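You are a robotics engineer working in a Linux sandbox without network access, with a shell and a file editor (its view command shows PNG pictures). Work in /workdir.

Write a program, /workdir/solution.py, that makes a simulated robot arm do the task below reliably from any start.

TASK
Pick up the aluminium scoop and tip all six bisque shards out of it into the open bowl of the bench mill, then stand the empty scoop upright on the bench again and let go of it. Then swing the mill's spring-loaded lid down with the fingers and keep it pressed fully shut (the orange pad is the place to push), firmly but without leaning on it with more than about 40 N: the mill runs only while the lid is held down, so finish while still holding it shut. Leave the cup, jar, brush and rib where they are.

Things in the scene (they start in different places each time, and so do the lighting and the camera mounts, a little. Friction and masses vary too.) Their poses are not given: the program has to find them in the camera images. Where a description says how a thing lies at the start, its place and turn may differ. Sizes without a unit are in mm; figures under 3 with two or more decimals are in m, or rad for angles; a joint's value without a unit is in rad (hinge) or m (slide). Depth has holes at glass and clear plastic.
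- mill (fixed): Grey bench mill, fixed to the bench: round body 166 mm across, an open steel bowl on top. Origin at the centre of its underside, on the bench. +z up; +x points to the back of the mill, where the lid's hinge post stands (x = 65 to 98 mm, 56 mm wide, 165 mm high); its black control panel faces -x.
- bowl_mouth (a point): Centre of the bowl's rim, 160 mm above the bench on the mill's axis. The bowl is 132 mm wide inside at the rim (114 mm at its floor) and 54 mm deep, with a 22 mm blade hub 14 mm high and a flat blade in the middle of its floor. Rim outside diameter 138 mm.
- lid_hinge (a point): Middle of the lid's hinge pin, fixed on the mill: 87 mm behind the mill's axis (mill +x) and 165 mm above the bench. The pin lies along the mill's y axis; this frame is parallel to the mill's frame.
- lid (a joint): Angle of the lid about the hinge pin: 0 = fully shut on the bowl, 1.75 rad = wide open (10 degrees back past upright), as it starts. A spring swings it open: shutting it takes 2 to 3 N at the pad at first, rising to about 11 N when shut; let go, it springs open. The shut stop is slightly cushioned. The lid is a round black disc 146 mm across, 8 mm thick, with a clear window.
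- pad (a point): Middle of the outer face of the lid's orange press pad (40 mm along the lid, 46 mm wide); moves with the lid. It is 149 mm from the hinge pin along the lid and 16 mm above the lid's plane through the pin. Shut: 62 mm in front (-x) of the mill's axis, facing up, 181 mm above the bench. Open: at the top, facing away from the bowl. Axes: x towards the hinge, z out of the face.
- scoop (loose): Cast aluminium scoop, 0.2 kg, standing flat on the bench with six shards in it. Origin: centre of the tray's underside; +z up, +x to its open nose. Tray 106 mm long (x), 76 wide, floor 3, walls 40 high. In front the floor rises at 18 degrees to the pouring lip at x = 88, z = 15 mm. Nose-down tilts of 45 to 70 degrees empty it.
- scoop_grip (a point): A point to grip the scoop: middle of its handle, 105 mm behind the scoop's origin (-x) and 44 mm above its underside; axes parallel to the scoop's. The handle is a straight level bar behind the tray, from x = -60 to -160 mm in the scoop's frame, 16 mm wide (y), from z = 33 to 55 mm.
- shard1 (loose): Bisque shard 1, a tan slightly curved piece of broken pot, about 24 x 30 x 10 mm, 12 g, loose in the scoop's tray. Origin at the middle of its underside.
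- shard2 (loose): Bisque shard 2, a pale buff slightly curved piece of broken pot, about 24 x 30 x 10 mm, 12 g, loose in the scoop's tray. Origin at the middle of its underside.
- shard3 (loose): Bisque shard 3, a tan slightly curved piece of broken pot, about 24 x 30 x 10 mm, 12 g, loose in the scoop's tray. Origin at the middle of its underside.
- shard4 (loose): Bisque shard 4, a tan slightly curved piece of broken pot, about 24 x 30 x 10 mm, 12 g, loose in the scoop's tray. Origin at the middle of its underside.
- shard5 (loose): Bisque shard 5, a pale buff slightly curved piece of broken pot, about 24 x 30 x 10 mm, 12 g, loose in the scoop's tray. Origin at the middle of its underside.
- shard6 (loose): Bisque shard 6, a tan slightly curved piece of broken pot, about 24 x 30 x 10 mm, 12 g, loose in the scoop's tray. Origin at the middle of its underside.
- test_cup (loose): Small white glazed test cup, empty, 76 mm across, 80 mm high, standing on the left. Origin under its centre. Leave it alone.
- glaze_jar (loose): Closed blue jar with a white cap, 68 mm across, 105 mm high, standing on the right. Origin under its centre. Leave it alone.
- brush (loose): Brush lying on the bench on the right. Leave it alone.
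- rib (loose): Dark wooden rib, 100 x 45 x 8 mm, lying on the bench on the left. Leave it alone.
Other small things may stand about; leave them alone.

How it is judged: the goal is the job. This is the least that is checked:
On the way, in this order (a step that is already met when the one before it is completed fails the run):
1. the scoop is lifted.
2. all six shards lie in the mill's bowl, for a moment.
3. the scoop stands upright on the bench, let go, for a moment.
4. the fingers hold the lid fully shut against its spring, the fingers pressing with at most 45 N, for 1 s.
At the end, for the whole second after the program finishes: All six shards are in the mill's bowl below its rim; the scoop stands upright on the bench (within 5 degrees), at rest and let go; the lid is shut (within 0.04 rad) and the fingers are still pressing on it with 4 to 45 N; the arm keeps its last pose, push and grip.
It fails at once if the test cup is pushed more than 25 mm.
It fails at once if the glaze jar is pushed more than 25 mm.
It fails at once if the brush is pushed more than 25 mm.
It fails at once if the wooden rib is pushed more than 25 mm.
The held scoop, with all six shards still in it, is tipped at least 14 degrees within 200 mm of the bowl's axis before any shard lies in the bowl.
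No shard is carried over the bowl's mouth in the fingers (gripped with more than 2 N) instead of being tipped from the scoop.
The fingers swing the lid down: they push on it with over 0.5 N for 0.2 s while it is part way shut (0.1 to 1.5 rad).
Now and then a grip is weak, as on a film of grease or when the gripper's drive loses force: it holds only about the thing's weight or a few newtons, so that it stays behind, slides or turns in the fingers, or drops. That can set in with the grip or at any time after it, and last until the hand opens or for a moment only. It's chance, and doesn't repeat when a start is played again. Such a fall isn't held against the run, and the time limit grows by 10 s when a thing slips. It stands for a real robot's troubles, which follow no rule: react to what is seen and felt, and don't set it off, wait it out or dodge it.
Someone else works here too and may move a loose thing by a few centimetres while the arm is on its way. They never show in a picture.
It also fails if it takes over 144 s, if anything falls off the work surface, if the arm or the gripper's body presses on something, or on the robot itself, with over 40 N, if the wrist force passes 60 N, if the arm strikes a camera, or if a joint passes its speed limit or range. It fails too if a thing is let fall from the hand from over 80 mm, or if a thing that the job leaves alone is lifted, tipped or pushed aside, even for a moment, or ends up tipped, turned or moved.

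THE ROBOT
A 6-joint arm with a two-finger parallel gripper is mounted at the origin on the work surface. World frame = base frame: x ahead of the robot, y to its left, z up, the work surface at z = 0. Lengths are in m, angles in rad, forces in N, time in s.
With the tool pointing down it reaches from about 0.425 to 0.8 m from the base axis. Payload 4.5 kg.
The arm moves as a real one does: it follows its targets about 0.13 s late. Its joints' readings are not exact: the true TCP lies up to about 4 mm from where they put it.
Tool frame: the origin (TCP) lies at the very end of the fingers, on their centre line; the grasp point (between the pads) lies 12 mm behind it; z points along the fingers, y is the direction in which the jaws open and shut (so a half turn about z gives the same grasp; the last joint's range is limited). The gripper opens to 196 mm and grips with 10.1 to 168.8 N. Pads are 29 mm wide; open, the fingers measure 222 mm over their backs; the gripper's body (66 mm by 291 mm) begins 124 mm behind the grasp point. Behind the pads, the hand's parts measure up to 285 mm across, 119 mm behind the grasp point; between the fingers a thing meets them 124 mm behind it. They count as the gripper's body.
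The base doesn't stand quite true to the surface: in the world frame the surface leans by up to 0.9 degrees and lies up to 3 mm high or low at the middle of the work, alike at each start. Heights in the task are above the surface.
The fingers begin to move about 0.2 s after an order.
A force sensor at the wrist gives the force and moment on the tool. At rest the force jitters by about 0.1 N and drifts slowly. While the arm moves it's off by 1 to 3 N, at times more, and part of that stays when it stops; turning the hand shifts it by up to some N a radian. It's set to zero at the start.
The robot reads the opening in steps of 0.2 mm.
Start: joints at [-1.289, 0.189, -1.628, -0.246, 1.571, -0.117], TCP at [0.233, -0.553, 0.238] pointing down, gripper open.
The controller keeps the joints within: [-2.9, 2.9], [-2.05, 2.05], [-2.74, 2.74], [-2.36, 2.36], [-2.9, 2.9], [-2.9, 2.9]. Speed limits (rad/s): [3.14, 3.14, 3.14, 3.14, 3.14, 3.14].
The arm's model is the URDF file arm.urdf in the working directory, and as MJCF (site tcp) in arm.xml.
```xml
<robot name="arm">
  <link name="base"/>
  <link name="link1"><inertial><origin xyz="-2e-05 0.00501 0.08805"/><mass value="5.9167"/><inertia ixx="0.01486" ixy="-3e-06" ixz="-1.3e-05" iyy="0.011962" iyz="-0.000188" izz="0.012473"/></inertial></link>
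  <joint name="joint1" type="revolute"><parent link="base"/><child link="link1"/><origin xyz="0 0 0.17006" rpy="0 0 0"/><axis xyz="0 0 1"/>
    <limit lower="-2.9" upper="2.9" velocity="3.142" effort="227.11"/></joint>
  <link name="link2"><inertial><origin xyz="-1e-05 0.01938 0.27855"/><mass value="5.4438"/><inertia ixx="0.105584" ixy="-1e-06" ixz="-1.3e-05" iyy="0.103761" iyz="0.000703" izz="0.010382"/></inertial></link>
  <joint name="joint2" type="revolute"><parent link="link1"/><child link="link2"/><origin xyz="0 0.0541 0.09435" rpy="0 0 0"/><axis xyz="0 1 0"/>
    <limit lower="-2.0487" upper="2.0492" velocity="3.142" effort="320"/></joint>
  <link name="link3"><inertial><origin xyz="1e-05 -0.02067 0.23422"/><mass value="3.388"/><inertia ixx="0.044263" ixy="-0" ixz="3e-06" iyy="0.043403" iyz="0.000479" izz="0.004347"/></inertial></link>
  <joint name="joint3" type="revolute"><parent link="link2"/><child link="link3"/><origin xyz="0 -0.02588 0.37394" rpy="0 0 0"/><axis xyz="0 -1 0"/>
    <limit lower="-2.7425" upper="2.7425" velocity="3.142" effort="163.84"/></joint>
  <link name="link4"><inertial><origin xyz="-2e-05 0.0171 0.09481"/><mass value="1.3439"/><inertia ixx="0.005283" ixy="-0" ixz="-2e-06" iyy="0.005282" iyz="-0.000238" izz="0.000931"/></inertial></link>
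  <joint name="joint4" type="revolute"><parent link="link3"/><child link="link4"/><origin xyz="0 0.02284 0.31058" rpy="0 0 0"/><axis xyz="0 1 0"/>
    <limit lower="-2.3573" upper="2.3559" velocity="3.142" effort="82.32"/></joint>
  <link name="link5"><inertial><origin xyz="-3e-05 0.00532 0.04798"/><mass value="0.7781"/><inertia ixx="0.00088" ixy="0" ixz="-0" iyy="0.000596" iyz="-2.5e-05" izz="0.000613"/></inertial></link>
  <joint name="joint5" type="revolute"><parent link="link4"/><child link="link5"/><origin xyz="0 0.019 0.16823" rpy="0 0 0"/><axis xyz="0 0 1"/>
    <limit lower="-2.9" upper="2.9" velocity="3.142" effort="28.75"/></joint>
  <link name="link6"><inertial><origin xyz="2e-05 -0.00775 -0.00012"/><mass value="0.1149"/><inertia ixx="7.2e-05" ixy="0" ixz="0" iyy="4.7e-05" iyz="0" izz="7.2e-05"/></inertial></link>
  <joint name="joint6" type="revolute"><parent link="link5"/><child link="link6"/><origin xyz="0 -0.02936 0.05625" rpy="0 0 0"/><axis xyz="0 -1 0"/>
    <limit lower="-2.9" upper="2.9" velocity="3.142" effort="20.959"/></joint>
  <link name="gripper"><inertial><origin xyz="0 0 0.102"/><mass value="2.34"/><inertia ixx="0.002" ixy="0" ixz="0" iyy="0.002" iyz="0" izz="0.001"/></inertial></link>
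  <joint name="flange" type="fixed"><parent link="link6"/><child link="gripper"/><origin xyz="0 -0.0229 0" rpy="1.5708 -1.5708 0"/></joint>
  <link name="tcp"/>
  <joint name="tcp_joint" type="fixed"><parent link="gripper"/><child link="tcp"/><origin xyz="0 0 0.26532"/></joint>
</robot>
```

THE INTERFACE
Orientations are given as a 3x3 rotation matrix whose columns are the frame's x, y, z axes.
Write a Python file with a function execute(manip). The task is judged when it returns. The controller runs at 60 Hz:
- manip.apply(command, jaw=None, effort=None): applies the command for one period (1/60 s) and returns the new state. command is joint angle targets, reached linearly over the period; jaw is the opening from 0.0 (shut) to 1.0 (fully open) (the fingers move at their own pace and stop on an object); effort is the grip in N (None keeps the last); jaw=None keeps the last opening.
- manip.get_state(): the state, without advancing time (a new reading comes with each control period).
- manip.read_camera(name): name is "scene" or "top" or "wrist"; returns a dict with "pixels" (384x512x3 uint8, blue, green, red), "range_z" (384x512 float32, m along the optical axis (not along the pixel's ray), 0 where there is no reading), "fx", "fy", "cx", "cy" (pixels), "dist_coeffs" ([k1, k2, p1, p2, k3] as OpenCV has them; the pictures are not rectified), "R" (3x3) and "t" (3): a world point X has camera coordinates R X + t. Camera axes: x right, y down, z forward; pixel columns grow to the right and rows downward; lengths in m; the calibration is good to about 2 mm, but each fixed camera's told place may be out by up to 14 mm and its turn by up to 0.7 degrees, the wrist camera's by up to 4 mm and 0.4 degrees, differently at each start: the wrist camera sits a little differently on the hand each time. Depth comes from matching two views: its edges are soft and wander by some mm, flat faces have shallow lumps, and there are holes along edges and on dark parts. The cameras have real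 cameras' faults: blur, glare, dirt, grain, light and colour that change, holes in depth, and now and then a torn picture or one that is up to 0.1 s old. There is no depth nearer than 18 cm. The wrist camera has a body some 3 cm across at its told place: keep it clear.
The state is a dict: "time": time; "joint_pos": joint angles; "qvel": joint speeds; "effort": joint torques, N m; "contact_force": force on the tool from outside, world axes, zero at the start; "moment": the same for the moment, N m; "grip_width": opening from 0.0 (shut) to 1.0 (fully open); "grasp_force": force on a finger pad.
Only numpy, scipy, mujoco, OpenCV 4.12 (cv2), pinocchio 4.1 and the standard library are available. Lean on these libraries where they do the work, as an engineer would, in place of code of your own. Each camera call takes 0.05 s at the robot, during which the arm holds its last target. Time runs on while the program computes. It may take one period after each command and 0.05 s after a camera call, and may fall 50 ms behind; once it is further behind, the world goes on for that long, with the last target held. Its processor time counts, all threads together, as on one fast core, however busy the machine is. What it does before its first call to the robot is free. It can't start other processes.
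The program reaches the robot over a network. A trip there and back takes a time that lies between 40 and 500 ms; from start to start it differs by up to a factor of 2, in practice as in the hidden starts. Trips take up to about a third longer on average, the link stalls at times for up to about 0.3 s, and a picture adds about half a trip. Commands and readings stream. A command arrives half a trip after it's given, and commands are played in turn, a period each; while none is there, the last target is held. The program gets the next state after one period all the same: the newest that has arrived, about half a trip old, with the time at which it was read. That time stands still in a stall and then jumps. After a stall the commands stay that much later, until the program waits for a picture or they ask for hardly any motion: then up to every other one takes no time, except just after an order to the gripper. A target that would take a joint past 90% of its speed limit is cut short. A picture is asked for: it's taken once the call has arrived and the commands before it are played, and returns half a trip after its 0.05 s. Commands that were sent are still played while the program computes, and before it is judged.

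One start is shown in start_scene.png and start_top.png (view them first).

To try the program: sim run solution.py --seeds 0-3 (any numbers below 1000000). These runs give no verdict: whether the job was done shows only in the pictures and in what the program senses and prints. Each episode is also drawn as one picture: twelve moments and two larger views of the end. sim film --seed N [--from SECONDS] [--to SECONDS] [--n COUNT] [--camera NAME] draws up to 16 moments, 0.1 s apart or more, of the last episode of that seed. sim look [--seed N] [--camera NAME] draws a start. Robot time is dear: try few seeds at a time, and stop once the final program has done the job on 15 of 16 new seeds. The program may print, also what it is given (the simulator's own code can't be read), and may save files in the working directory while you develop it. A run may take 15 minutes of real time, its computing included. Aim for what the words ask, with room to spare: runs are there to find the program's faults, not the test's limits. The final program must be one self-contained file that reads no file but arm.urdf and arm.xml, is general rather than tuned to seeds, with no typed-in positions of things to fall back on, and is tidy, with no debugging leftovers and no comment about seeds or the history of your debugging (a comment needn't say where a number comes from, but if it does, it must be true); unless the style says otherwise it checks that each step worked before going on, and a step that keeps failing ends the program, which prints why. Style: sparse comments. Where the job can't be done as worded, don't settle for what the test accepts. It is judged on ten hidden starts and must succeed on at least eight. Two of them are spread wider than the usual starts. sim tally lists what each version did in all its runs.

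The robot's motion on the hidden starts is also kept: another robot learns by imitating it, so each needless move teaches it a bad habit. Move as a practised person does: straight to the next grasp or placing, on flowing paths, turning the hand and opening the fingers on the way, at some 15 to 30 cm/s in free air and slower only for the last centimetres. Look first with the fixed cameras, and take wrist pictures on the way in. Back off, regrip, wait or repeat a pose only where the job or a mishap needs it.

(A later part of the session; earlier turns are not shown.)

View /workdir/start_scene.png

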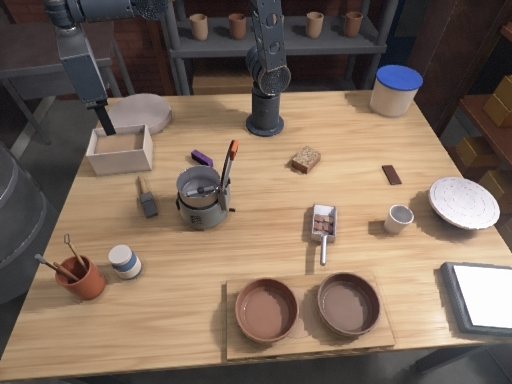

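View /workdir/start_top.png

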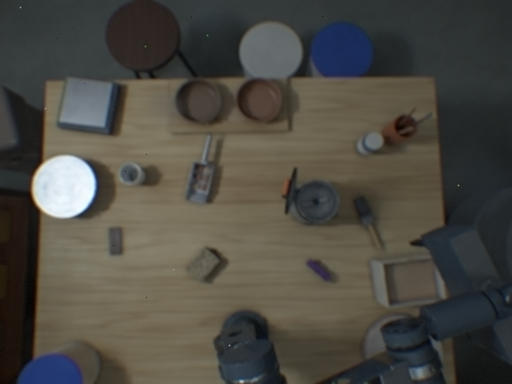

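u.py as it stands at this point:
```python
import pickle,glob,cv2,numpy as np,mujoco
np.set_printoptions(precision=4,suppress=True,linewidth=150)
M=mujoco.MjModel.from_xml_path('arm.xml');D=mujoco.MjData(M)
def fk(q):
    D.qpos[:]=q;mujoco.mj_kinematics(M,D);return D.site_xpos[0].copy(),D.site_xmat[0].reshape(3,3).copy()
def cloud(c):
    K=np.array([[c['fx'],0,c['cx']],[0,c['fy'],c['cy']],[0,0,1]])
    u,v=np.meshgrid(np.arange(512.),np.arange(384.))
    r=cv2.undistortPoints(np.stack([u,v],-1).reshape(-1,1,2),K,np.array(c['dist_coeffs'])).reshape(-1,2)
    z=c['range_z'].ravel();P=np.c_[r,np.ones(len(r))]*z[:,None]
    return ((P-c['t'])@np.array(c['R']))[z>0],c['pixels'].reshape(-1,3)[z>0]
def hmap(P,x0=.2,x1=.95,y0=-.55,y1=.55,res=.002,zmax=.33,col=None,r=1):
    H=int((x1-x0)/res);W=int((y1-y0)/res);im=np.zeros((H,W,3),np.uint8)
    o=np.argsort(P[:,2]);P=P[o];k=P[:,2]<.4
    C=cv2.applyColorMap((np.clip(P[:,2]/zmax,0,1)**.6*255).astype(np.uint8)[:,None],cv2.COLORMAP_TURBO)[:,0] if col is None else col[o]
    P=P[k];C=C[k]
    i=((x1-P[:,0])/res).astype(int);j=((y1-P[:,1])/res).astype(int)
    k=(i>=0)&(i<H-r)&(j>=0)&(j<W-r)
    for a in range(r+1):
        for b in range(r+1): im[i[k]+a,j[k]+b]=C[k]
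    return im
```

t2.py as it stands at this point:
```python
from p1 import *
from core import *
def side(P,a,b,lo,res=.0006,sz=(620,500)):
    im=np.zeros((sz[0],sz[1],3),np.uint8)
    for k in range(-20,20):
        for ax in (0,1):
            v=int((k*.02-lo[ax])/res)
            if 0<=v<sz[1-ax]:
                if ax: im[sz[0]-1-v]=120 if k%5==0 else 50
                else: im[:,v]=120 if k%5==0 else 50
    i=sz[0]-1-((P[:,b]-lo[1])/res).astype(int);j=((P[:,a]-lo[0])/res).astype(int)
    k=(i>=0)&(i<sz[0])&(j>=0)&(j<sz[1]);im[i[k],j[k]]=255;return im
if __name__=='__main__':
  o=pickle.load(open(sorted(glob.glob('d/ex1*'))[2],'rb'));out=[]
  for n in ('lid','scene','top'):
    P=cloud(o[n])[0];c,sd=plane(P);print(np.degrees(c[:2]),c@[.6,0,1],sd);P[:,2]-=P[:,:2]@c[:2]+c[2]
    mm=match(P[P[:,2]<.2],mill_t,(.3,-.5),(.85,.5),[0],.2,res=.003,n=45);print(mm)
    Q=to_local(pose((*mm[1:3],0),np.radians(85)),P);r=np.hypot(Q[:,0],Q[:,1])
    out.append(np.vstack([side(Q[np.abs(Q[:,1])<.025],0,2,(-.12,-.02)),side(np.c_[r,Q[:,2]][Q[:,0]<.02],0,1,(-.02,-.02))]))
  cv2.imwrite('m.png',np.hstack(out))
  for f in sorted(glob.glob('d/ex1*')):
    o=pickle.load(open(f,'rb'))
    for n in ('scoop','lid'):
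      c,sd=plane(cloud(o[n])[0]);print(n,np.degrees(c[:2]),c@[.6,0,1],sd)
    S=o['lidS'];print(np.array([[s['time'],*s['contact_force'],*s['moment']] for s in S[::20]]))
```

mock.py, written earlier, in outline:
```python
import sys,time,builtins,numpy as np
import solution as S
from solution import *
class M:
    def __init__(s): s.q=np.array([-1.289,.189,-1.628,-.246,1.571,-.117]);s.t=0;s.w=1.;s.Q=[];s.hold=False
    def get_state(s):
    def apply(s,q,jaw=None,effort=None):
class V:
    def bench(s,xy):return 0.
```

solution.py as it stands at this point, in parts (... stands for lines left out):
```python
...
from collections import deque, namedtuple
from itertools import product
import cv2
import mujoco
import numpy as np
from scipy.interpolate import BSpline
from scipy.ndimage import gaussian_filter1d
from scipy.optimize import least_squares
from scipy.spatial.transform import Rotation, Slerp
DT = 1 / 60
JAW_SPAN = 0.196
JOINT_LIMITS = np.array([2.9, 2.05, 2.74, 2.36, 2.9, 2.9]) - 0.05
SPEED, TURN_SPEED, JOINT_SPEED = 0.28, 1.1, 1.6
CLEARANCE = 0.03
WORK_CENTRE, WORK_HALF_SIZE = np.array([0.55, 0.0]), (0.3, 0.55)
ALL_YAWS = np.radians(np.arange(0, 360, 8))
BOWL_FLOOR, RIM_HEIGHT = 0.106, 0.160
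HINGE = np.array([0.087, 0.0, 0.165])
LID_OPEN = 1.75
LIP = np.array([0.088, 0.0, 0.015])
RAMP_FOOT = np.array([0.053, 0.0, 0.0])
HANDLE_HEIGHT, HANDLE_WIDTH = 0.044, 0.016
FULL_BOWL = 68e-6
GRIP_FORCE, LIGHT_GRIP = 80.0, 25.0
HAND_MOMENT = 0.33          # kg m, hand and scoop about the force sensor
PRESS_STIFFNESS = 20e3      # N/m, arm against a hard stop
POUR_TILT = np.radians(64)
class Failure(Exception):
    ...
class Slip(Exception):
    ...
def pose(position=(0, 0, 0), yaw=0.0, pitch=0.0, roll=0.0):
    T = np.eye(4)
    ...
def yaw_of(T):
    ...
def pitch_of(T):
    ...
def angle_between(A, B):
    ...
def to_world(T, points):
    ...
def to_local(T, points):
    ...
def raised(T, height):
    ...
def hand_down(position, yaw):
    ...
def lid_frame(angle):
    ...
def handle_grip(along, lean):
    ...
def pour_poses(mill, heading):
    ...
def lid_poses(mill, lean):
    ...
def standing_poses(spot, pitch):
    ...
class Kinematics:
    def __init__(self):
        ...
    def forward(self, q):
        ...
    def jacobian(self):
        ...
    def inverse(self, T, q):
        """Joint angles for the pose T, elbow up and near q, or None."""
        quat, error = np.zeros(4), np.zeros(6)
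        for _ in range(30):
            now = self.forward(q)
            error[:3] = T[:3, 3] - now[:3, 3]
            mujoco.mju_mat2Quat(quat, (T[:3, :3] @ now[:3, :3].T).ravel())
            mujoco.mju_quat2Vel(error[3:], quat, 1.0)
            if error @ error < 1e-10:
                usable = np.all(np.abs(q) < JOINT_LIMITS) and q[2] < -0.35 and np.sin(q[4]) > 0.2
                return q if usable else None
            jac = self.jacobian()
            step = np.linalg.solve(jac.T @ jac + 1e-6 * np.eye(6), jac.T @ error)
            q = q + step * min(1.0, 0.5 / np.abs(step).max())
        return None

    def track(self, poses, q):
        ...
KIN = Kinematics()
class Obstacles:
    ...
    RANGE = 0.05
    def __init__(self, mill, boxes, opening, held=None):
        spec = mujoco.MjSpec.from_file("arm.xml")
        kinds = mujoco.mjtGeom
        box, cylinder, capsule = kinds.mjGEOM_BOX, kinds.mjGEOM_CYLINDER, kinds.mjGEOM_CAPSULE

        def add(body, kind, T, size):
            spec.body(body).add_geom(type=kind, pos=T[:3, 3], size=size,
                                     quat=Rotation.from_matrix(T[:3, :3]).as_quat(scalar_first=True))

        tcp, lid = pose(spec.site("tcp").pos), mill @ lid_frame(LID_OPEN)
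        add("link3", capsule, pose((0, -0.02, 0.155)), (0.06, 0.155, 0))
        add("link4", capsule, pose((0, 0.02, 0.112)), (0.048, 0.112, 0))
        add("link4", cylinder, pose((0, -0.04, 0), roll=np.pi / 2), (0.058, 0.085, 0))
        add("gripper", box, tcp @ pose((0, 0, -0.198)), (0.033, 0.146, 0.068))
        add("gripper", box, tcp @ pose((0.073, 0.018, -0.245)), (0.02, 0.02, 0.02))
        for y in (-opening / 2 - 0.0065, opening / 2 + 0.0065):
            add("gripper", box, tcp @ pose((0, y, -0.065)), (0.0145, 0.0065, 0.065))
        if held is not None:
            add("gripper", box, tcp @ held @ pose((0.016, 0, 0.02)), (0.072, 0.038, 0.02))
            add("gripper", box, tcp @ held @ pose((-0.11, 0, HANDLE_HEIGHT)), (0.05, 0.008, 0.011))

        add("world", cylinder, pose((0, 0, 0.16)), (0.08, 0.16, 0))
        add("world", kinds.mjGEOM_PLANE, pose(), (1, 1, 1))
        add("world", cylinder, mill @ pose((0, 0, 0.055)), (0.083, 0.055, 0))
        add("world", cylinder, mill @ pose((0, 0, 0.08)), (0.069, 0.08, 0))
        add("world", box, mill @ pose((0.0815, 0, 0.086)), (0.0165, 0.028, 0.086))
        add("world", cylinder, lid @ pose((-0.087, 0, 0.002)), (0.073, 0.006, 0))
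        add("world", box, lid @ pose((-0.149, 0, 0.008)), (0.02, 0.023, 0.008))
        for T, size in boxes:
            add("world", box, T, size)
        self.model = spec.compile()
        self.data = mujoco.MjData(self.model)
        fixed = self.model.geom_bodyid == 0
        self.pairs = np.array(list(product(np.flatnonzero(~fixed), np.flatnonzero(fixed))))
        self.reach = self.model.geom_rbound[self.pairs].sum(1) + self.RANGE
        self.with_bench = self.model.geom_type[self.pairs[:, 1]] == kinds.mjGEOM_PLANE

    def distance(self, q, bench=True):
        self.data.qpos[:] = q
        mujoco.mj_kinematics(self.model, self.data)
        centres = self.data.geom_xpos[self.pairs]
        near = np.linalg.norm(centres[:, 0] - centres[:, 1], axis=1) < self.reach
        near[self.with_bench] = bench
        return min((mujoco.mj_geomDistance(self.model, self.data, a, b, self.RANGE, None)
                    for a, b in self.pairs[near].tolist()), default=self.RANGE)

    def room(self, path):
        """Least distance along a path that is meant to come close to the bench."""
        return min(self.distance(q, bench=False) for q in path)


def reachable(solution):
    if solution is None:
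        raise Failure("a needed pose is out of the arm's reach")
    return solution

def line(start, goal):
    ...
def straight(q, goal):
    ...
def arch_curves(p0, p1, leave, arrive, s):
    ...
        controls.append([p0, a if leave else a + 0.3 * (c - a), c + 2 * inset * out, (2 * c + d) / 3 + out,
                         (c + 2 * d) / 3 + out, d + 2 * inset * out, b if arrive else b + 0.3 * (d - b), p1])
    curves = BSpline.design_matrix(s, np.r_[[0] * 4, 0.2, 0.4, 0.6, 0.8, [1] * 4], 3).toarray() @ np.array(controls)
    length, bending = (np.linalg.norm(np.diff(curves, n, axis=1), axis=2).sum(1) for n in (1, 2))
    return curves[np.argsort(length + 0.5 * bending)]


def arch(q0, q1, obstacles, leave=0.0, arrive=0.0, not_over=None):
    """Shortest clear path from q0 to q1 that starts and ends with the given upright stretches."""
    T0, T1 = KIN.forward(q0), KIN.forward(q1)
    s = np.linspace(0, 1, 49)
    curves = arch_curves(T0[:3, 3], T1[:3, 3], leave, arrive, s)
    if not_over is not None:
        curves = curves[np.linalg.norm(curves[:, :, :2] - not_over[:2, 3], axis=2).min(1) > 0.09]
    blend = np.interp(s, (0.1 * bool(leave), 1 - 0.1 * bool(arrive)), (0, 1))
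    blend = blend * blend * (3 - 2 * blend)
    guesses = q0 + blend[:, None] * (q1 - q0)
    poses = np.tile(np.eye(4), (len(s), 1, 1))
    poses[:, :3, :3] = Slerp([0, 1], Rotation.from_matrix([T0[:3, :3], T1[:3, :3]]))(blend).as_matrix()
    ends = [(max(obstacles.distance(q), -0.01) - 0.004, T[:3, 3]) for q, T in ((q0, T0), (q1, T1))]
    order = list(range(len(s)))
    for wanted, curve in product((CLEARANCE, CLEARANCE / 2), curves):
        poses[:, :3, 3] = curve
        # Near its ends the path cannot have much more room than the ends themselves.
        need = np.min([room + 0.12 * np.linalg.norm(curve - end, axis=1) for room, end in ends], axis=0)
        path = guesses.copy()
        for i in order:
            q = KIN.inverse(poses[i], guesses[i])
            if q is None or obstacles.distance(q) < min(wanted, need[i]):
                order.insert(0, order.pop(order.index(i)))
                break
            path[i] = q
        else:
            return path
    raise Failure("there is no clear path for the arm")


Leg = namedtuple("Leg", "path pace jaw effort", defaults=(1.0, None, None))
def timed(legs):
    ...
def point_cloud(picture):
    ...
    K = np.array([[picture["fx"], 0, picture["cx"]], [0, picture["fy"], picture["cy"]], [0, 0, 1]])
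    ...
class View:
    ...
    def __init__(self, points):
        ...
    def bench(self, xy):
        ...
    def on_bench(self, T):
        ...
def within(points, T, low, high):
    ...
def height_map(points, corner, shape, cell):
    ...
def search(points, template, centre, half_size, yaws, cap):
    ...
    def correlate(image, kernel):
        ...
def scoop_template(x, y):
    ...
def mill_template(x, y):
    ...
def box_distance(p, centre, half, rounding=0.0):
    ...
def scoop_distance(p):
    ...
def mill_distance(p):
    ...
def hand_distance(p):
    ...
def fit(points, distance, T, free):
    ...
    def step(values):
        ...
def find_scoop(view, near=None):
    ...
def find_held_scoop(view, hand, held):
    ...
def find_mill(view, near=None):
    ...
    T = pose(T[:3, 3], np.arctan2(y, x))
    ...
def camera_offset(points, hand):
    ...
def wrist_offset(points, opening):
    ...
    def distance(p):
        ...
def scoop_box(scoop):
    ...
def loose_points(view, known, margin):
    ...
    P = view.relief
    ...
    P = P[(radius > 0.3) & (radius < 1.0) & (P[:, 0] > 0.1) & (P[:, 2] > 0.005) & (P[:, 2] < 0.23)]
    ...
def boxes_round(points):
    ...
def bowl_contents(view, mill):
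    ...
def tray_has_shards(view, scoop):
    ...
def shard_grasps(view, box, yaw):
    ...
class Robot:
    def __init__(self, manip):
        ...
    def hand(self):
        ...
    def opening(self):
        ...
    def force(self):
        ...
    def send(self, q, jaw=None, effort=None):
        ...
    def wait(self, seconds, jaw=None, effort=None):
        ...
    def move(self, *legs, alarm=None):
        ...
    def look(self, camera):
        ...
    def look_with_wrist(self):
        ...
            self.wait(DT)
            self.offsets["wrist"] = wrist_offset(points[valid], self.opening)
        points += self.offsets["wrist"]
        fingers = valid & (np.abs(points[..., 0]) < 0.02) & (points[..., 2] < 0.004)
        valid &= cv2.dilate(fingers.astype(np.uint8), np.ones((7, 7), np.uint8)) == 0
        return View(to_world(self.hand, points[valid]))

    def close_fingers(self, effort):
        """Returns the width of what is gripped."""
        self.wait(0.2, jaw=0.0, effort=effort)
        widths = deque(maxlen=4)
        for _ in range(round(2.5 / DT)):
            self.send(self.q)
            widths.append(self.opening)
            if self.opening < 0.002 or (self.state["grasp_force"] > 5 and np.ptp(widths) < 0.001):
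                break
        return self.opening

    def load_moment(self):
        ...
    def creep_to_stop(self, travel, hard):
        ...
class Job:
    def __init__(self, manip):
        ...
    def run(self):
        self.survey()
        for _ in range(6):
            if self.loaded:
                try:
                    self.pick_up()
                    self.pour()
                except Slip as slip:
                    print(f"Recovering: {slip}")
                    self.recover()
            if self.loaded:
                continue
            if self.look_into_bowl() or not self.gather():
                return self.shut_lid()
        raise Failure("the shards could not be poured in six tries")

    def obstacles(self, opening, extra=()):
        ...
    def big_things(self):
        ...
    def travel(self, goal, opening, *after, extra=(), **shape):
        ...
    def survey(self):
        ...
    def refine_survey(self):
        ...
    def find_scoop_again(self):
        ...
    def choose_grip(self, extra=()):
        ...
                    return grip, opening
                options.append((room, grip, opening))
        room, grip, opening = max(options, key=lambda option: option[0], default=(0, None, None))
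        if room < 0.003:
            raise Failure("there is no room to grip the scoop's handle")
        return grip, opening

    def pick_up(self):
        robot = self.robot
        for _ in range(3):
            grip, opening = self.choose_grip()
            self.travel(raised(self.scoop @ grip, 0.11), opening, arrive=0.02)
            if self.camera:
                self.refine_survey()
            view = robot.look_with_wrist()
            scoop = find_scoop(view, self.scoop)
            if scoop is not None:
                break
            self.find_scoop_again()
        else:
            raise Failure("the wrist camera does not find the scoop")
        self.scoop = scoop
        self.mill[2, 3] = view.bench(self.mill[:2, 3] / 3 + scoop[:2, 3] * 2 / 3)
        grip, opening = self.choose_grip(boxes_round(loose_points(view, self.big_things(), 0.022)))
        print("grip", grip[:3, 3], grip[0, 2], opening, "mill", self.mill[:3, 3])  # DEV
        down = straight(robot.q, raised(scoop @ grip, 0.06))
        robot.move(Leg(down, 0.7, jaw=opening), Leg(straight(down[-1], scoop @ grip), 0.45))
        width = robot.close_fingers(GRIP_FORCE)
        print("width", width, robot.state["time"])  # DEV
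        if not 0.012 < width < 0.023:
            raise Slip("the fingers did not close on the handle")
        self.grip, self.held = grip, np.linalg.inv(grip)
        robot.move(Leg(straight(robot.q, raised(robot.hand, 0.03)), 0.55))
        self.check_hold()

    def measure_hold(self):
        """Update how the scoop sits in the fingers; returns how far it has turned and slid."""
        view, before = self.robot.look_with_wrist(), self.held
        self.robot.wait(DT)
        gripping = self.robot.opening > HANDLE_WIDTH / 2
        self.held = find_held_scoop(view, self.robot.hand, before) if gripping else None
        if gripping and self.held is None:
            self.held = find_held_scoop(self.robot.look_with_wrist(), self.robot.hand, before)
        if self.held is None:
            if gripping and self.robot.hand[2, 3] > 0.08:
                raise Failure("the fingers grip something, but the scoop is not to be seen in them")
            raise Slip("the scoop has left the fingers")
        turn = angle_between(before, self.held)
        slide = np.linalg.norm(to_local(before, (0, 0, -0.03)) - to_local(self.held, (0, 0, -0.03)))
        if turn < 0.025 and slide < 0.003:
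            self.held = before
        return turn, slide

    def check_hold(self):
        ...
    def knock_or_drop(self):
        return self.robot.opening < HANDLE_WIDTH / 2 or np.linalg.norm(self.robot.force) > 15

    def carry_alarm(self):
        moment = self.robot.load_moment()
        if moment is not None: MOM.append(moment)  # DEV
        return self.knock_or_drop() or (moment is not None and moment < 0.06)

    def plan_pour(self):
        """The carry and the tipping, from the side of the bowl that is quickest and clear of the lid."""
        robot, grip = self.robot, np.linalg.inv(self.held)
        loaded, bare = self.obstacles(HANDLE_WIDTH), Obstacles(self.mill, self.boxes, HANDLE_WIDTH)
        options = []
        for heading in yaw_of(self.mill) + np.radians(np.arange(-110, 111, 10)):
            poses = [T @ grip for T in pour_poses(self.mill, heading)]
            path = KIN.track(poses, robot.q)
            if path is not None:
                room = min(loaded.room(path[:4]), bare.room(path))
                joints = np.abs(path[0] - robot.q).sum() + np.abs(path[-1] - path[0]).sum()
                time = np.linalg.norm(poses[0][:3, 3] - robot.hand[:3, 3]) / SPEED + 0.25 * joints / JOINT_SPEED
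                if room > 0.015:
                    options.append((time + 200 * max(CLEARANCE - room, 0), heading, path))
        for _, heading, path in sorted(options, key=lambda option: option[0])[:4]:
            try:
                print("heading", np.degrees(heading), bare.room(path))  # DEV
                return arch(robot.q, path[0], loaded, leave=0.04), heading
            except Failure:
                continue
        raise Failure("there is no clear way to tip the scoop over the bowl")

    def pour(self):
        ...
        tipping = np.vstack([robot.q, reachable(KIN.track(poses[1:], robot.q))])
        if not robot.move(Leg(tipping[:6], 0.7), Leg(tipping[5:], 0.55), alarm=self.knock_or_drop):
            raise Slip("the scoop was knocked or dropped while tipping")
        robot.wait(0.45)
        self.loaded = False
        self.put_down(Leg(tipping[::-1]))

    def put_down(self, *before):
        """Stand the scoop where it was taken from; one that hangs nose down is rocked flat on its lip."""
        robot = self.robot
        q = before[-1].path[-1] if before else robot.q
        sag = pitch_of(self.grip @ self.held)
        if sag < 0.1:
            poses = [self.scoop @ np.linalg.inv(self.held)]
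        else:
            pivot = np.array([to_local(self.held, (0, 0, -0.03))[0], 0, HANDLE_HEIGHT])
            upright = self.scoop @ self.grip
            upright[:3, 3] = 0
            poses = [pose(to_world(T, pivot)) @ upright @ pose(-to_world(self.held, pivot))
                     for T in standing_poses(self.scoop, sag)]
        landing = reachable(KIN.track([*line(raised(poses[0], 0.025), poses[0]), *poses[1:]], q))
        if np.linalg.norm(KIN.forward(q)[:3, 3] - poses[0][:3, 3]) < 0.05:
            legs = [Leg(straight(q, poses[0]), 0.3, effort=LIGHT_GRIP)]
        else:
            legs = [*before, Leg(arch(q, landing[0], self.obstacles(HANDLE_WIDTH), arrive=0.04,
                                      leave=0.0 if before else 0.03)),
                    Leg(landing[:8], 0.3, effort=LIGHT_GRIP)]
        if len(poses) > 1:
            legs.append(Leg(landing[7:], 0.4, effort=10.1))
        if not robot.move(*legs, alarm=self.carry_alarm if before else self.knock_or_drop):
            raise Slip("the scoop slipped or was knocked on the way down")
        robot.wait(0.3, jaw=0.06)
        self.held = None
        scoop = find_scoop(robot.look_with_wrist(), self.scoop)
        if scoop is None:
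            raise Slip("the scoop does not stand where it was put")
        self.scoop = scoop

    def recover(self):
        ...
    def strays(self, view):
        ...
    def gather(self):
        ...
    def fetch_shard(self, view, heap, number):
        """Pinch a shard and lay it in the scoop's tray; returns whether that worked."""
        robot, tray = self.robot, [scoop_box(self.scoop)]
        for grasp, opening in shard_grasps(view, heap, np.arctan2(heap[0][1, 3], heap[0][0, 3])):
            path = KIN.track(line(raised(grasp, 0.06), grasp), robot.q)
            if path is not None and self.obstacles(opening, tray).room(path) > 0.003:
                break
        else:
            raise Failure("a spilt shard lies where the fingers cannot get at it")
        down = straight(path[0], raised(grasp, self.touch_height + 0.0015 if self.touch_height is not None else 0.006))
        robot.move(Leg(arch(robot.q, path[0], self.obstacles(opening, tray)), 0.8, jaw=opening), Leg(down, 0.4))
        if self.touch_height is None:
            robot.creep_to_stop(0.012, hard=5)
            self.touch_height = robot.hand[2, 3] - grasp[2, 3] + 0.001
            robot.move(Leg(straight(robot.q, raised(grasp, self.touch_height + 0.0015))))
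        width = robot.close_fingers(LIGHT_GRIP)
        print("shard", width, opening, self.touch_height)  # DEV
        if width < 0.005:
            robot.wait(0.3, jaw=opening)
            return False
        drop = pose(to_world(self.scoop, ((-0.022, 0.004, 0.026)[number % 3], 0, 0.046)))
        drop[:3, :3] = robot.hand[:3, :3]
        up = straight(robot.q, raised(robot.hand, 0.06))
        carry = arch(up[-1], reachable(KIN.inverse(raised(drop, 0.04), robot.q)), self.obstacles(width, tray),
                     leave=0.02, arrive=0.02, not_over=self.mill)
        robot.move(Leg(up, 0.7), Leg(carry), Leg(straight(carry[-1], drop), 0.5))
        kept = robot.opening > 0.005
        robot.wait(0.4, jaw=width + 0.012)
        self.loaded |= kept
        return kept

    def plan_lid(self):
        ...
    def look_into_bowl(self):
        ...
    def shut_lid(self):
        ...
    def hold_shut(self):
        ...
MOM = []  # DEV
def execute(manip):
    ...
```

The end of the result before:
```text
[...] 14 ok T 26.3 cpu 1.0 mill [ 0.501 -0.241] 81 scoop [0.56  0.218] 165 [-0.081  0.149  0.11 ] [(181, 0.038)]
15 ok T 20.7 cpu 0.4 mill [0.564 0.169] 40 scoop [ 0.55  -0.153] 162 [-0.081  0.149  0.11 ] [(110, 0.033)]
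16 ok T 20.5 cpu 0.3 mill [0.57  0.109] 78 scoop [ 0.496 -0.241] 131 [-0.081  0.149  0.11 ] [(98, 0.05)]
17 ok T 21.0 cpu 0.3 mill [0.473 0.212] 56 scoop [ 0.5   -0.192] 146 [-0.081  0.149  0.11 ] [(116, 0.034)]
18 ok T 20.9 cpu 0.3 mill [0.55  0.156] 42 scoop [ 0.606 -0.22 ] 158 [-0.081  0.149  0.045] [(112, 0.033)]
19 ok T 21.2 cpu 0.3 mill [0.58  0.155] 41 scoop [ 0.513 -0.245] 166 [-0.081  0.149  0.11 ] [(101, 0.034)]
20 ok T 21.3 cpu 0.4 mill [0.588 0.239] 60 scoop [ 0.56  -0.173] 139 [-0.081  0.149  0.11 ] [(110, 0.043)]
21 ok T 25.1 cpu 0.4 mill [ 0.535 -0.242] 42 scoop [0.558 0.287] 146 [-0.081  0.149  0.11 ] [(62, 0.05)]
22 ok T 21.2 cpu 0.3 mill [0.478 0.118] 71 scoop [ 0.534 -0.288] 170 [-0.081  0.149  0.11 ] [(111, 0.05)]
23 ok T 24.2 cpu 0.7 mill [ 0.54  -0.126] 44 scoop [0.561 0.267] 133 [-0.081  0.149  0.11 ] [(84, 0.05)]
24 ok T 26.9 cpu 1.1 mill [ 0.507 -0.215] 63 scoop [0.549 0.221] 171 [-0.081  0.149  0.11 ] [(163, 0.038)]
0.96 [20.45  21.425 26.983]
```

```bash
cd /workdir; cat > t11.py <<'E'
from u import *
from t2 import side
import solution as S
A={3:[],4:[]}
for f in sorted(glob.glob('d/run*')):
  L,P=pickle.load(open(f,'rb'))
  for n,i,c in P[:2]:
    q=L[i-1][0] if i else L[0][0];h=S.KIN.forward(q);p,v=S.point_cloud(c);p=p[v];S.print=lambda*a:0;p=p+S.camera_offset(p,h);p=p[p[:,2]>.2];fk(q)
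    for b in A:A[b].append((p-D.xpos[b])@D.xmat[b].reshape(3,3))
for f in sorted(glob.glob('d/cap*')):
    o=pickle.load(open(f,'rb'));q=o['s']['joint_pos'];h=S.KIN.forward(q);p,v=S.point_cloud(o['scene']);p=p[v];p=p+S.camera_offset(p,h);p=p[p[:,2]>.2];fk(q)
    for b in A:A[b].append((p-D.xpos[b])@D.xmat[b].reshape(3,3))
ims=[]
for b in A:
  Q=np.vstack(A[b]);Q=Q[(np.abs(Q[:,0])<.1)&(np.abs(Q[:,1])<.2)][::3]
  ims+=[side(Q,1,2,(-.2,-.1),.0008),side(Q,0,2,(-.2,-.1),.0008)]
cv2.imwrite('m.png',np.hstack(ims))
E
python3 t11.py; cat > t12.py <<'E'
from mock import *
import collections
C=collections.Counter();og=mujoco.mj_geomDistance
def g(m,d,a,b,r,f):
    v=og(m,d,a,b,r,f)
    if v==0:
        q=d.qpos.copy();d.qpos[:]+=1e-4;mujoco.mj_kinematics(m,d);w=og(m,d,a,b,r,f);d.qpos[:]=q;mujoco.mj_kinematics(m,d)
        C[(int(m.geom_type[a]),int(m.geom_type[b]),round(w,2))]+=1
    C['n']+=1
    return v
mujoco.mj_geomDistance=g
for k in (33,145,54,3):trial(k,0)
print(C)
E
python3 t12.py
```

View /workdir/m.png

```text
33 there is no clear path for the arm T 12.1 cpu 0.3 mill [0.53  0.282] 51 scoop [ 0.552 -0.187] 164 [-0.081  0.149  0.11 ] [(121, 0.033)]
145 there is no clear path for the arm T 12.5 cpu 0.3 mill [0.488 0.274] 48 scoop [ 0.593 -0.239] 137 [-0.081  0.149  0.11 ] [(118, 0.033)]
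54 there is no clear path for the arm T 0.0 cpu 0.3 mill [ 0.523 -0.116] 67 scoop [0.482 0.203] 159  []
Counter({'n': 55456, (6, 6, 0.03): 2349, (6, 6, 0.0): 24, (6, 6, 0.01): 18, (6, 6, 0.02): 15, (6, 6, 0.04): 9})
```

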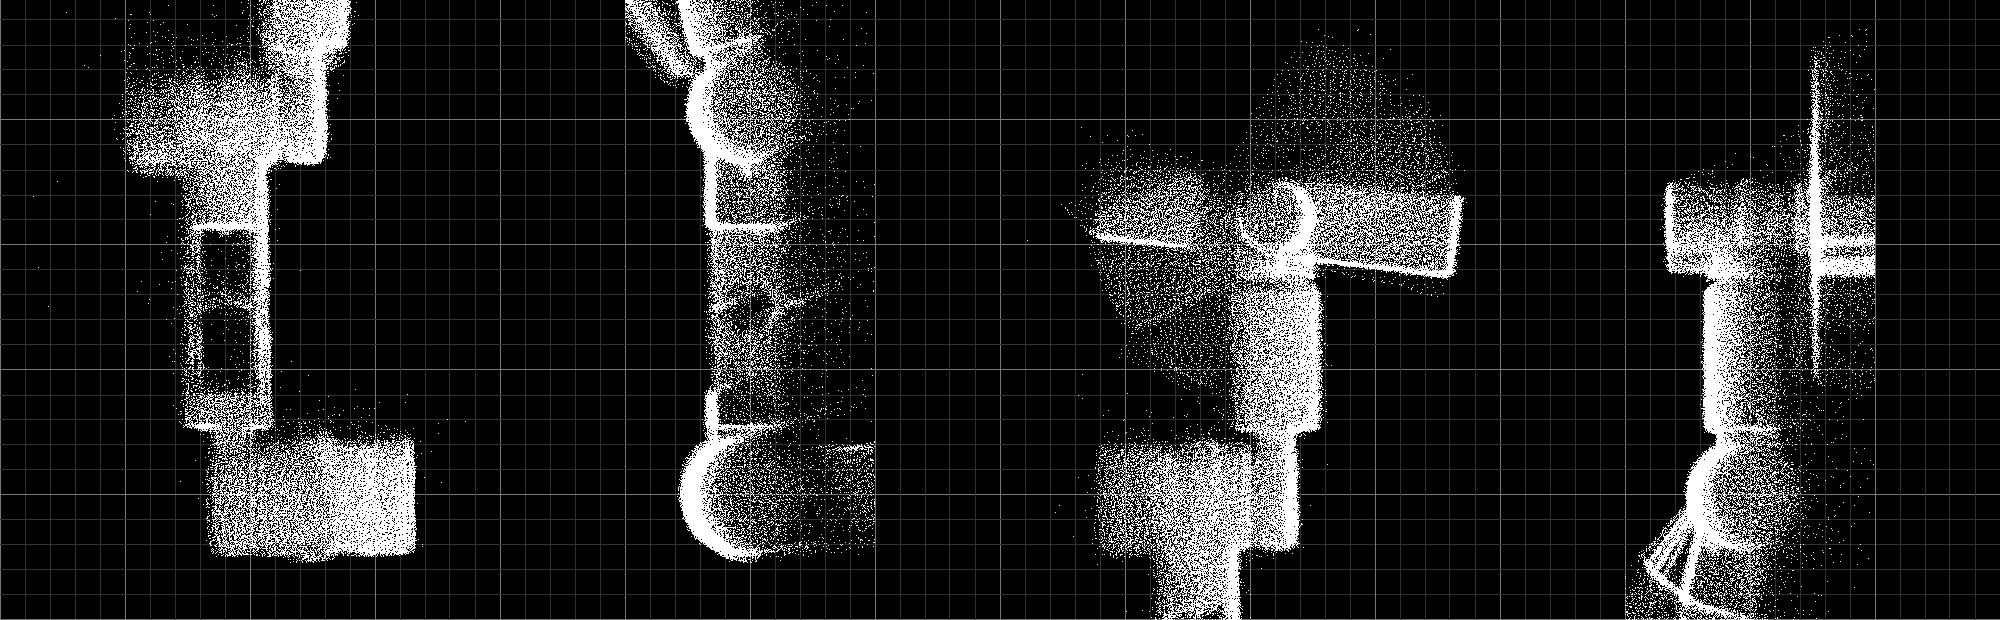

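```bash
cd /workdir; python3 - <<'E'
s=open('solution.py').read()
def rep(a,b):
    global s
    assert s.count(a)==1,(s.count(a),a)
    s=s.replace(a,b)
def between(a,b,new):
    global s
    i=s.index(a);j=s.index(b,i);s=s[:i]+new+s[j:]
rep("(0.06, 0.155, 0)","(0.047, 0.155, 0)");rep("(0.048, 0.112, 0)","(0.038, 0.112, 0)");rep("pose((0, -0.04, 0), roll=np.pi / 2), (0.058, 0.085, 0)","pose((0, -0.042, 0), roll=np.pi / 2), (0.05, 0.08, 0)")
between("    def distance(self, q, bench","    def room",'''    def distance(self, q, bench=True):
        # Boxes with exactly parallel faces can come out at distance 0; a nudge tells them from a touch.
        return self._least(q, bench) or self._least(q + 3e-4, bench)

    def _least(self, q, bench):
        self.data.qpos[:] = q
        mujoco.mj_kinematics(self.model, self.data)
        centres = self.data.geom_xpos[self.pairs]
        near = np.linalg.norm(centres[:, 0] - centres[:, 1], axis=1) < self.reach
        near[self.with_bench] = bench
        return min((mujoco.mj_geomDistance(self.model, self.data, a, b, self.RANGE, None)
                    for a, b in self.pairs[near].tolist()), default=self.RANGE)

''')
rep("for _ in range(30):\n            now","for _ in range(14):\n            now")
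rep('''    def close_fingers(self, effort):
        """Returns the width of what is gripped."""
        self.wait(0.2, jaw=0.0, effort=effort)
        widths''','''    def await_grip(self):
        """Wait for the closing fingers to stop; returns the width of what they grip."""
        widths''')
rep("        width = robot.close_fingers(LIGHT_GRIP)\n","        robot.wait(0.1, jaw=0.0, effort=LIGHT_GRIP)\n        width = robot.await_grip()\n")
between("        width = robot.close_fingers(GRIP_FORCE)","    def measure_hold",'''        robot.wait(0.1, jaw=0.0, effort=GRIP_FORCE)
        lift = straight(robot.q, raised(robot.hand, 0.03))
        plan = self.plan_pour(lift[-1], np.linalg.inv(grip))
        width = robot.await_grip()
        print("width", width, robot.state["time"])  # DEV
        if not 0.012 < width < 0.023:
            raise Slip("the fingers did not close on the handle")
        self.grip, self.held = grip, np.linalg.inv(grip)
        robot.move(Leg(lift, 0.55))
        self.check_hold()
        return plan if np.allclose(self.grip @ self.held, np.eye(4), atol=0.006) else None

''')
rep("    def pick_up(self):\n",'    def pick_up(self):\n        """Grip the scoop and lift it just clear; returns the plan for pouring if it sits as planned."""\n')
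rep("""                    self.pick_up()
                    self.pour()
""","""                    self.pour(self.pick_up())
""")
between("    def plan_pour","    def put_down",'''    def plan_pour(self, q, held):
        """The carry, and the heading to tip the scoop on, that are quickest and clear of the lid."""
        grip, start = np.linalg.inv(held), KIN.forward(q)
        loaded, bare = (Obstacles(self.mill, self.boxes, HANDLE_WIDTH, scoop) for scoop in (held, None))
        options = []
        for heading in yaw_of(self.mill) + np.radians(np.arange(-105, 106, 15)):
            poses = [T @ grip for T in pour_poses(self.mill, heading)[::2]]
            path = KIN.track(poses, q)
            room = -1 if path is None else min(loaded.room(path[:2]), bare.room(path))
            if room > 0.015:
                cost = 0.2 * np.abs(path[-1] - path[0]).sum() + 150 * max(CLEARANCE - room, 0)
                direct = max(np.linalg.norm(poses[0][:3, 3] - start[:3, 3]) / SPEED,
                             angle_between(poses[0], start) / TURN_SPEED)
                options.append((cost + direct, cost, heading, path[0]))
        best, least = None, np.inf
        for bound, cost, heading, goal in sorted(options, key=lambda option: option[0]):
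            if bound + 0.8 > least:
                break
            try:
                carry = arch(q, goal, loaded, leave=0.04, tight=best is None)
            except Failure:
                continue
            cost += len(timed([Leg(carry)])[0]) * DT - 0.4
            if cost < least:
                best, least = (carry, heading), cost
        if best is None:
            raise Failure("there is no clear way to tip the scoop over the bowl")
        print("heading", np.degrees(best[1]), least)  # DEV
        return best

    def pour(self, plan):
        robot, way_back = self.robot, None
        for attempt in range(3):
            carry, heading = plan or self.plan_pour(robot.q, self.held)
            arrived = robot.move(Leg(carry, 0.9), alarm=self.carry_alarm)
            self.check_hold()
            if arrived:
                way_back = carry[::-1] if attempt == 0 else None
                break
            plan = None
        else:
            raise Slip("the scoop does not ride steadily")
        poses = [T @ np.linalg.inv(self.held) for T in pour_poses(self.mill, heading)]
        tipping = np.vstack([robot.q, reachable(KIN.track(poses[1:], robot.q))])
        if not robot.move(Leg(tipping[:6], 0.7), Leg(tipping[5:], 0.55), alarm=self.knock_or_drop):
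            raise Slip("the scoop was knocked or dropped while tipping")
        robot.wait(0.45)
        self.loaded = False
        self.put_down(*(Leg(path) for path in (tipping[::-1], way_back) if path is not None))

''')
between("        landing = reachable(KIN.track([*line","        if not robot.move(*legs, alarm",'''        legs = list(before)
        if np.linalg.norm(KIN.forward(q)[:3, 3] - poses[0][:3, 3]) > 0.05:
            above = reachable(KIN.inverse(raised(poses[0], 0.03), q))
            legs.append(Leg(arch(q, above, self.obstacles(HANDLE_WIDTH), leave=0.03, arrive=0.04)))
            q = above
        legs.append(Leg(straight(q, poses[0]), 0.3, effort=LIGHT_GRIP))
        if len(poses) > 1:
            legs.append(Leg(reachable(KIN.track(poses, legs[-1].path[-1])), 0.4, effort=10.1))
''')
rep("leave=0.0, arrive=0.0, not_over=None):","leave=0.0, arrive=0.0, not_over=None, tight=True):")
rep("product((CLEARANCE, CLEARANCE / 2), curves)","product((CLEARANCE, CLEARANCE / 2) if tight else (CLEARANCE,), curves)")
open('solution.py','w').write(s)
E
python3 mock.py 0 150 & python3 mock.py 1 150 > w.txt & python3 mock.py 0 25 v > v.txt; wait; echo; cat w.txt v.txt
```

```text
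1 ok T 25.7 cpu 2.4 mill [ 0.583 -0.129] 85 scoop [0.514 0.198] 168 [-0.081  0.149  0.11 ] [(190, np.float64(3.748))]
38 ok T 26.0 cpu 1.9 mill [ 0.52  -0.188] 62 scoop [0.489 0.142] 163 [-0.081  0.149  0.11 ] [(167, np.float64(3.608))]
54 there is no clear path for the arm T 0.0 cpu 0.5 mill [ 0.523 -0.116] 67 scoop [0.482 0.203] 159  []
98 ok T 25.2 cpu 1.9 mill [ 0.506 -0.185] 85 scoop [0.563 0.221] 137 [-0.081  0.149  0.11 ] [(190, np.float64(3.603))]
0.9933333333333333 [20.433 21.9   27.1  ]

30 there is no room to grip the scoop's handle T 0.0 cpu 0.0 mill [ 0.504 -0.086] 70 scoop [0.602 0.298] 135  []
113 there is no room to grip the scoop's handle T 0.0 cpu 0.0 mill [ 0.448 -0.073] 80 scoop [0.537 0.237] 132  []
120 ok T 25.4 cpu 1.9 mill [ 0.423 -0.13 ] 75 scoop [0.557 0.225] 154 [-0.126  0.296  0.11 ] [(75, np.float64(3.852))]
0.9866666666666667 [20.333 22.45  26.733]
0 ok T 21.1 cpu 0.3 mill [0.488 0.108] 39 scoop [ 0.584 -0.276] 156 [-0.081  0.149  0.11 ] [(99, np.float64(2.02))]
1 ok T 25.7 cpu 2.0 mill [ 0.583 -0.129] 85 scoop [0.514 0.198] 168 [-0.081  0.149  0.11 ] [(190, np.float64(3.748))]
2 ok T 21.9 cpu 0.3 mill [0.492 0.263] 43 scoop [ 0.554 -0.247] 133 [-0.081  0.149  0.11 ] [(118, np.float64(2.181))]
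3 ok T 21.3 cpu 0.3 mill [0.483 0.26 ] 67 scoop [ 0.483 -0.199] 149 [-0.081  0.149  0.11 ] [(112, np.float64(2.038))]
4 ok T 21.7 cpu 0.3 mill [0.522 0.295] 42 scoop [ 0.555 -0.19 ] 167 [-0.081  0.149  0.11 ] [(117, np.float64(2.024))]
5 ok T 20.9 cpu 0.2 mill [0.563 0.203] 52 scoop [ 0.478 -0.191] 145 [-0.081  0.149  0.11 ] [(112, np.float64(1.819))]
6 ok T 25.9 cpu 0.3 mill [ 0.496 -0.236] 44 scoop [0.477 0.266] 122 [-0.081  0.149  0.11 ] [(149, np.float64(3.59))]
7 ok T 21.4 cpu 0.2 mill [0.565 0.259] 61 scoop [ 0.512 -0.175] 136 [-0.081  0.149  0.11 ] [(106, np.float64(2.02))]
8 ok T 20.8 cpu 0.2 mill [0.588 0.164] 77 scoop [ 0.592 -0.193] 147 [-0.081  0.149  0.11 ] [(107, np.float64(1.648))]
9 ok T 26.2 cpu 1.3 mill [ 0.49  -0.221] 77 scoop [0.57  0.276] 170 [-0.081  0.149  0.11 ] [(62, np.float64(3.834))]
10 ok T 21.1 cpu 0.3 mill [0.479 0.266] 45 scoop [ 0.542 -0.152] 161 [-0.081  0.149  0.11 ] [(120, np.float64(1.845))]
11 ok T 24.1 cpu 0.3 mill [ 0.52 -0.22] 39 scoop [0.491 0.279] 126 [-0.081  0.149  0.11 ] [(69, np.float64(3.068))]
12 ok T 21.9 cpu 0.3 mill [0.466 0.279] 81 scoop [ 0.47  -0.217] 128 [-0.081  0.149  0.11 ] [(126, np.float64(2.23))]
13 ok T 22.0 cpu 0.3 mill [0.57  0.262] 51 scoop [ 0.481 -0.281] 156 [-0.081  0.149  0.11 ] [(111, np.float64(2.203))]
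14 ok T 25.6 cpu 1.6 mill [ 0.501 -0.241] 81 scoop [0.56  0.218] 165 [-0.081  0.149  0.11 ] [(66, np.float64(3.674))]
15 ok T 20.5 cpu 0.3 mill [0.564 0.169] 40 scoop [ 0.55  -0.153] 162 [-0.081  0.149  0.11 ] [(115, np.float64(1.76))]
16 ok T 20.5 cpu 0.3 mill [0.57  0.109] 78 scoop [ 0.496 -0.241] 131 [-0.081  0.149  0.11 ] [(108, np.float64(1.792))]
17 ok T 20.9 cpu 0.3 mill [0.473 0.212] 56 scoop [ 0.5   -0.192] 146 [-0.081  0.149  0.11 ] [(116, np.float64(1.862))]
18 ok T 21.1 cpu 0.3 mill [0.55  0.156] 42 scoop [ 0.606 -0.22 ] 158 [-0.081  0.149  0.07 ] [(102, np.float64(1.912))]
19 ok T 21.1 cpu 0.3 mill [0.58  0.155] 41 scoop [ 0.513 -0.245] 166 [-0.081  0.149  0.11 ] [(101, np.float64(2.004))]
20 ok T 21.2 cpu 0.3 mill [0.588 0.239] 60 scoop [ 0.56  -0.173] 139 [-0.081  0.149  0.11 ] [(105, np.float64(1.883))]
21 ok T 25.0 cpu 0.6 mill [ 0.535 -0.242] 42 scoop [0.558 0.287] 146 [-0.081  0.149  0.11 ] [(72, np.float64(3.4))]
22 ok T 21.4 cpu 0.3 mill [0.478 0.118] 71 scoop [ 0.534 -0.288] 170 [-0.081  0.149  0.11 ] [(101, np.float64(2.132))]
23 ok T 23.7 cpu 0.6 mill [ 0.54  -0.126] 44 scoop [0.561 0.267] 133 [-0.081  0.149  0.11 ] [(74, np.float64(2.978))]
24 ok T 25.3 cpu 1.0 mill [ 0.507 -0.215] 63 scoop [0.549 0.221] 171 [-0.081  0.149  0.11 ] [(63, np.float64(3.59))]
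1.0 [20.467 21.417 26.183]
```

```bash
cd /workdir; cat > t13.py <<'E'
from mock import *
def worst(ob,path):
    out=[]
    for k,q in enumerate(path):
        ob.distance(q+1e-4);b=(1,)
        for a,c in ob.pairs[~ob.with_bench].tolist():
            d=mujoco.mj_geomDistance(ob.model,ob.data,a,c,.05,None)
            if d<b[0]:b=(round(d,3),a-7,c)
        out.append(b)
    return out
for m,my,s,sy in (((.523,-.116),67,(.482,.203),159),((.504,-.086),70,(.602,.298),135),((.448,-.073),80,(.537,.237),132)):
 mill=pose((*m,0),np.radians(my));sc=pose((*s,0),np.radians(sy));b=Obstacles(mill,[],.07);print()
 for g in ((-.085,-.15),(-.084,0),(-.135,0),(-.135,-.3),(-.135,-.5),(-.09,.2)):
  grip=handle_grip(*g);p=KIN.track(line(raised(sc@grip,.35),sc@grip),np.array([.3,.5,-1.7,-.6,1.57,.5]))
  if p is None:p=KIN.track(line(raised(sc@grip,.14),sc@grip),np.array([.3,.5,-1.7,-.6,1.57,.5]))
  print(g,None if p is None else worst(b,p))
E
python3 t13.py
```

```text

(-0.085, -0.15) [(0.05, 0, 0), (0.05, 0, 0), (0.05, 0, 0), (0.01, 3, 6), (0.004, 3, 6), (0.004, 3, 6), (0.004, 3, 6), (0.017, 3, 6)]
(-0.084, 0) [(0.05, 0, 0), (0.05, 0, 0), (0.05, 0, 0), (0.024, 3, 6), (0.015, 3, 5), (0.015, 3, 5), (0.015, 3, 5), (0.019, 3, 5)]
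(-0.135, 0) [(0.05, 0, 0), (0.05, 0, 0), (0.05, 0, 0), (0.016, 3, 6), (0.004, 3, 6), (0.004, 3, 6), (0.004, 3, 6), (0.014, 3, 6)]
(-0.135, -0.3) [(0.05, 0, 0), (0.05, 0, 0), (0.05, 0, 0), (0.008, 3, 6), (0.004, 3, 6), (0.004, 3, 6), (0.005, 3, 6), (0.016, 3, 6)]
(-0.135, -0.5) [(0.005, 3, 6), (0.007, 3, 6), (0.01, 3, 6), (0.014, 3, 6), (0.019, 3, 5), (0.02, 3, 5), (0.022, 3, 5), (0.016, 2, 6)]
(-0.09, 0.2) [(0.05, 0, 0), (0.05, 0, 0), (0.05, 0, 0), (0.038, 3, 6), (0.016, 3, 5), (0.018, 3, 5), (0.02, 3, 5), (0.022, 3, 5)]

(-0.085, -0.15) [(0.05, 0, 0), (0.05, 0, 0), (0.05, 0, 0), (0.05, 0, 0), (0.05, 0, 0), (0.05, 0, 0), (0.02, 2, 6), (-0.016, 2, 5)]
(-0.084, 0) [(0.05, 0, 0), (0.05, 0, 0), (0.05, 0, 0), (0.05, 0, 0), (0.05, 0, 0), (0.05, 0, 0), (0.025, 2, 6), (0.003, 2, 5)]
(-0.135, 0) [(0.05, 0, 0), (0.05, 0, 0), (0.05, 0, 0), (0.05, 0, 0), (0.05, 0, 0), (0.05, 0, 0), (0.004, 2, 6), (-0.026, 2, 5)]
(-0.135, -0.3) [(0.05, 0, 0), (0.05, 0, 0), (0.05, 0, 0), (0.05, 0, 0), (0.041, 2, 6), (0.021, 2, 6), (0.001, 2, 6), (-0.019, 2, 6)]
(-0.135, -0.5) [(0.05, 0, 0), (0.05, 0, 0), (0.05, 0, 0), (0.05, 0, 0), (0.05, 0, 0), (0.036, 2, 6), (0.017, 2, 6), (-0.002, 2, 6)]
(-0.09, 0.2) [(0.05, 0, 0), (0.05, 0, 0), (0.05, 0, 0), (0.05, 0, 0), (0.05, 0, 0), (0.05, 0, 0), (0.04, 2, 5), (0.032, 2, 5)]

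(-0.085, -0.15) [(0.05, 0, 0), (0.05, 0, 0), (0.05, 0, 0), (0.016, 3, 6), (0.003, 3, 5), (-0.0, 3, 5), (-0.003, 3, 5), (-0.01, 2, 6)]
(-0.084, 0) [(0.05, 0, 0), (0.05, 0, 0), (0.05, 0, 0), (0.018, 3, 6), (0.009, 3, 6), (0.009, 3, 6), (0.009, 3, 6), (-0.01, 2, 5)]
(-0.135, 0) [(0.05, 0, 0), (0.05, 0, 0), (0.05, 0, 0), (0.018, 3, 6), (-0.001, 3, 5), (-0.005, 3, 5), (-0.005, 3, 5), (-0.024, 2, 5)]
(-0.135, -0.3) [(0.05, 0, 0), (0.05, 0, 0), (0.05, 0, 0), (0.032, 3, 6), (0.0, 3, 5), (-0.005, 3, 5), (-0.005, 3, 5), (-0.017, 2, 6)]
(-0.135, -0.5) [(0.002, 3, 5), (-0.005, 3, 5), (-0.005, 3, 5), (-0.002, 3, 5), (0.004, 3, 5), (0.012, 3, 5), (0.018, 2, 6), (-0.0, 2, 6)]
(-0.09, 0.2) [(0.05, 0, 0), (0.05, 0, 0), (0.05, 0, 0), (0.022, 3, 6), (0.013, 3, 6), (0.02, 3, 6), (0.018, 2, 5), (-0.014, 2, 5)]
```

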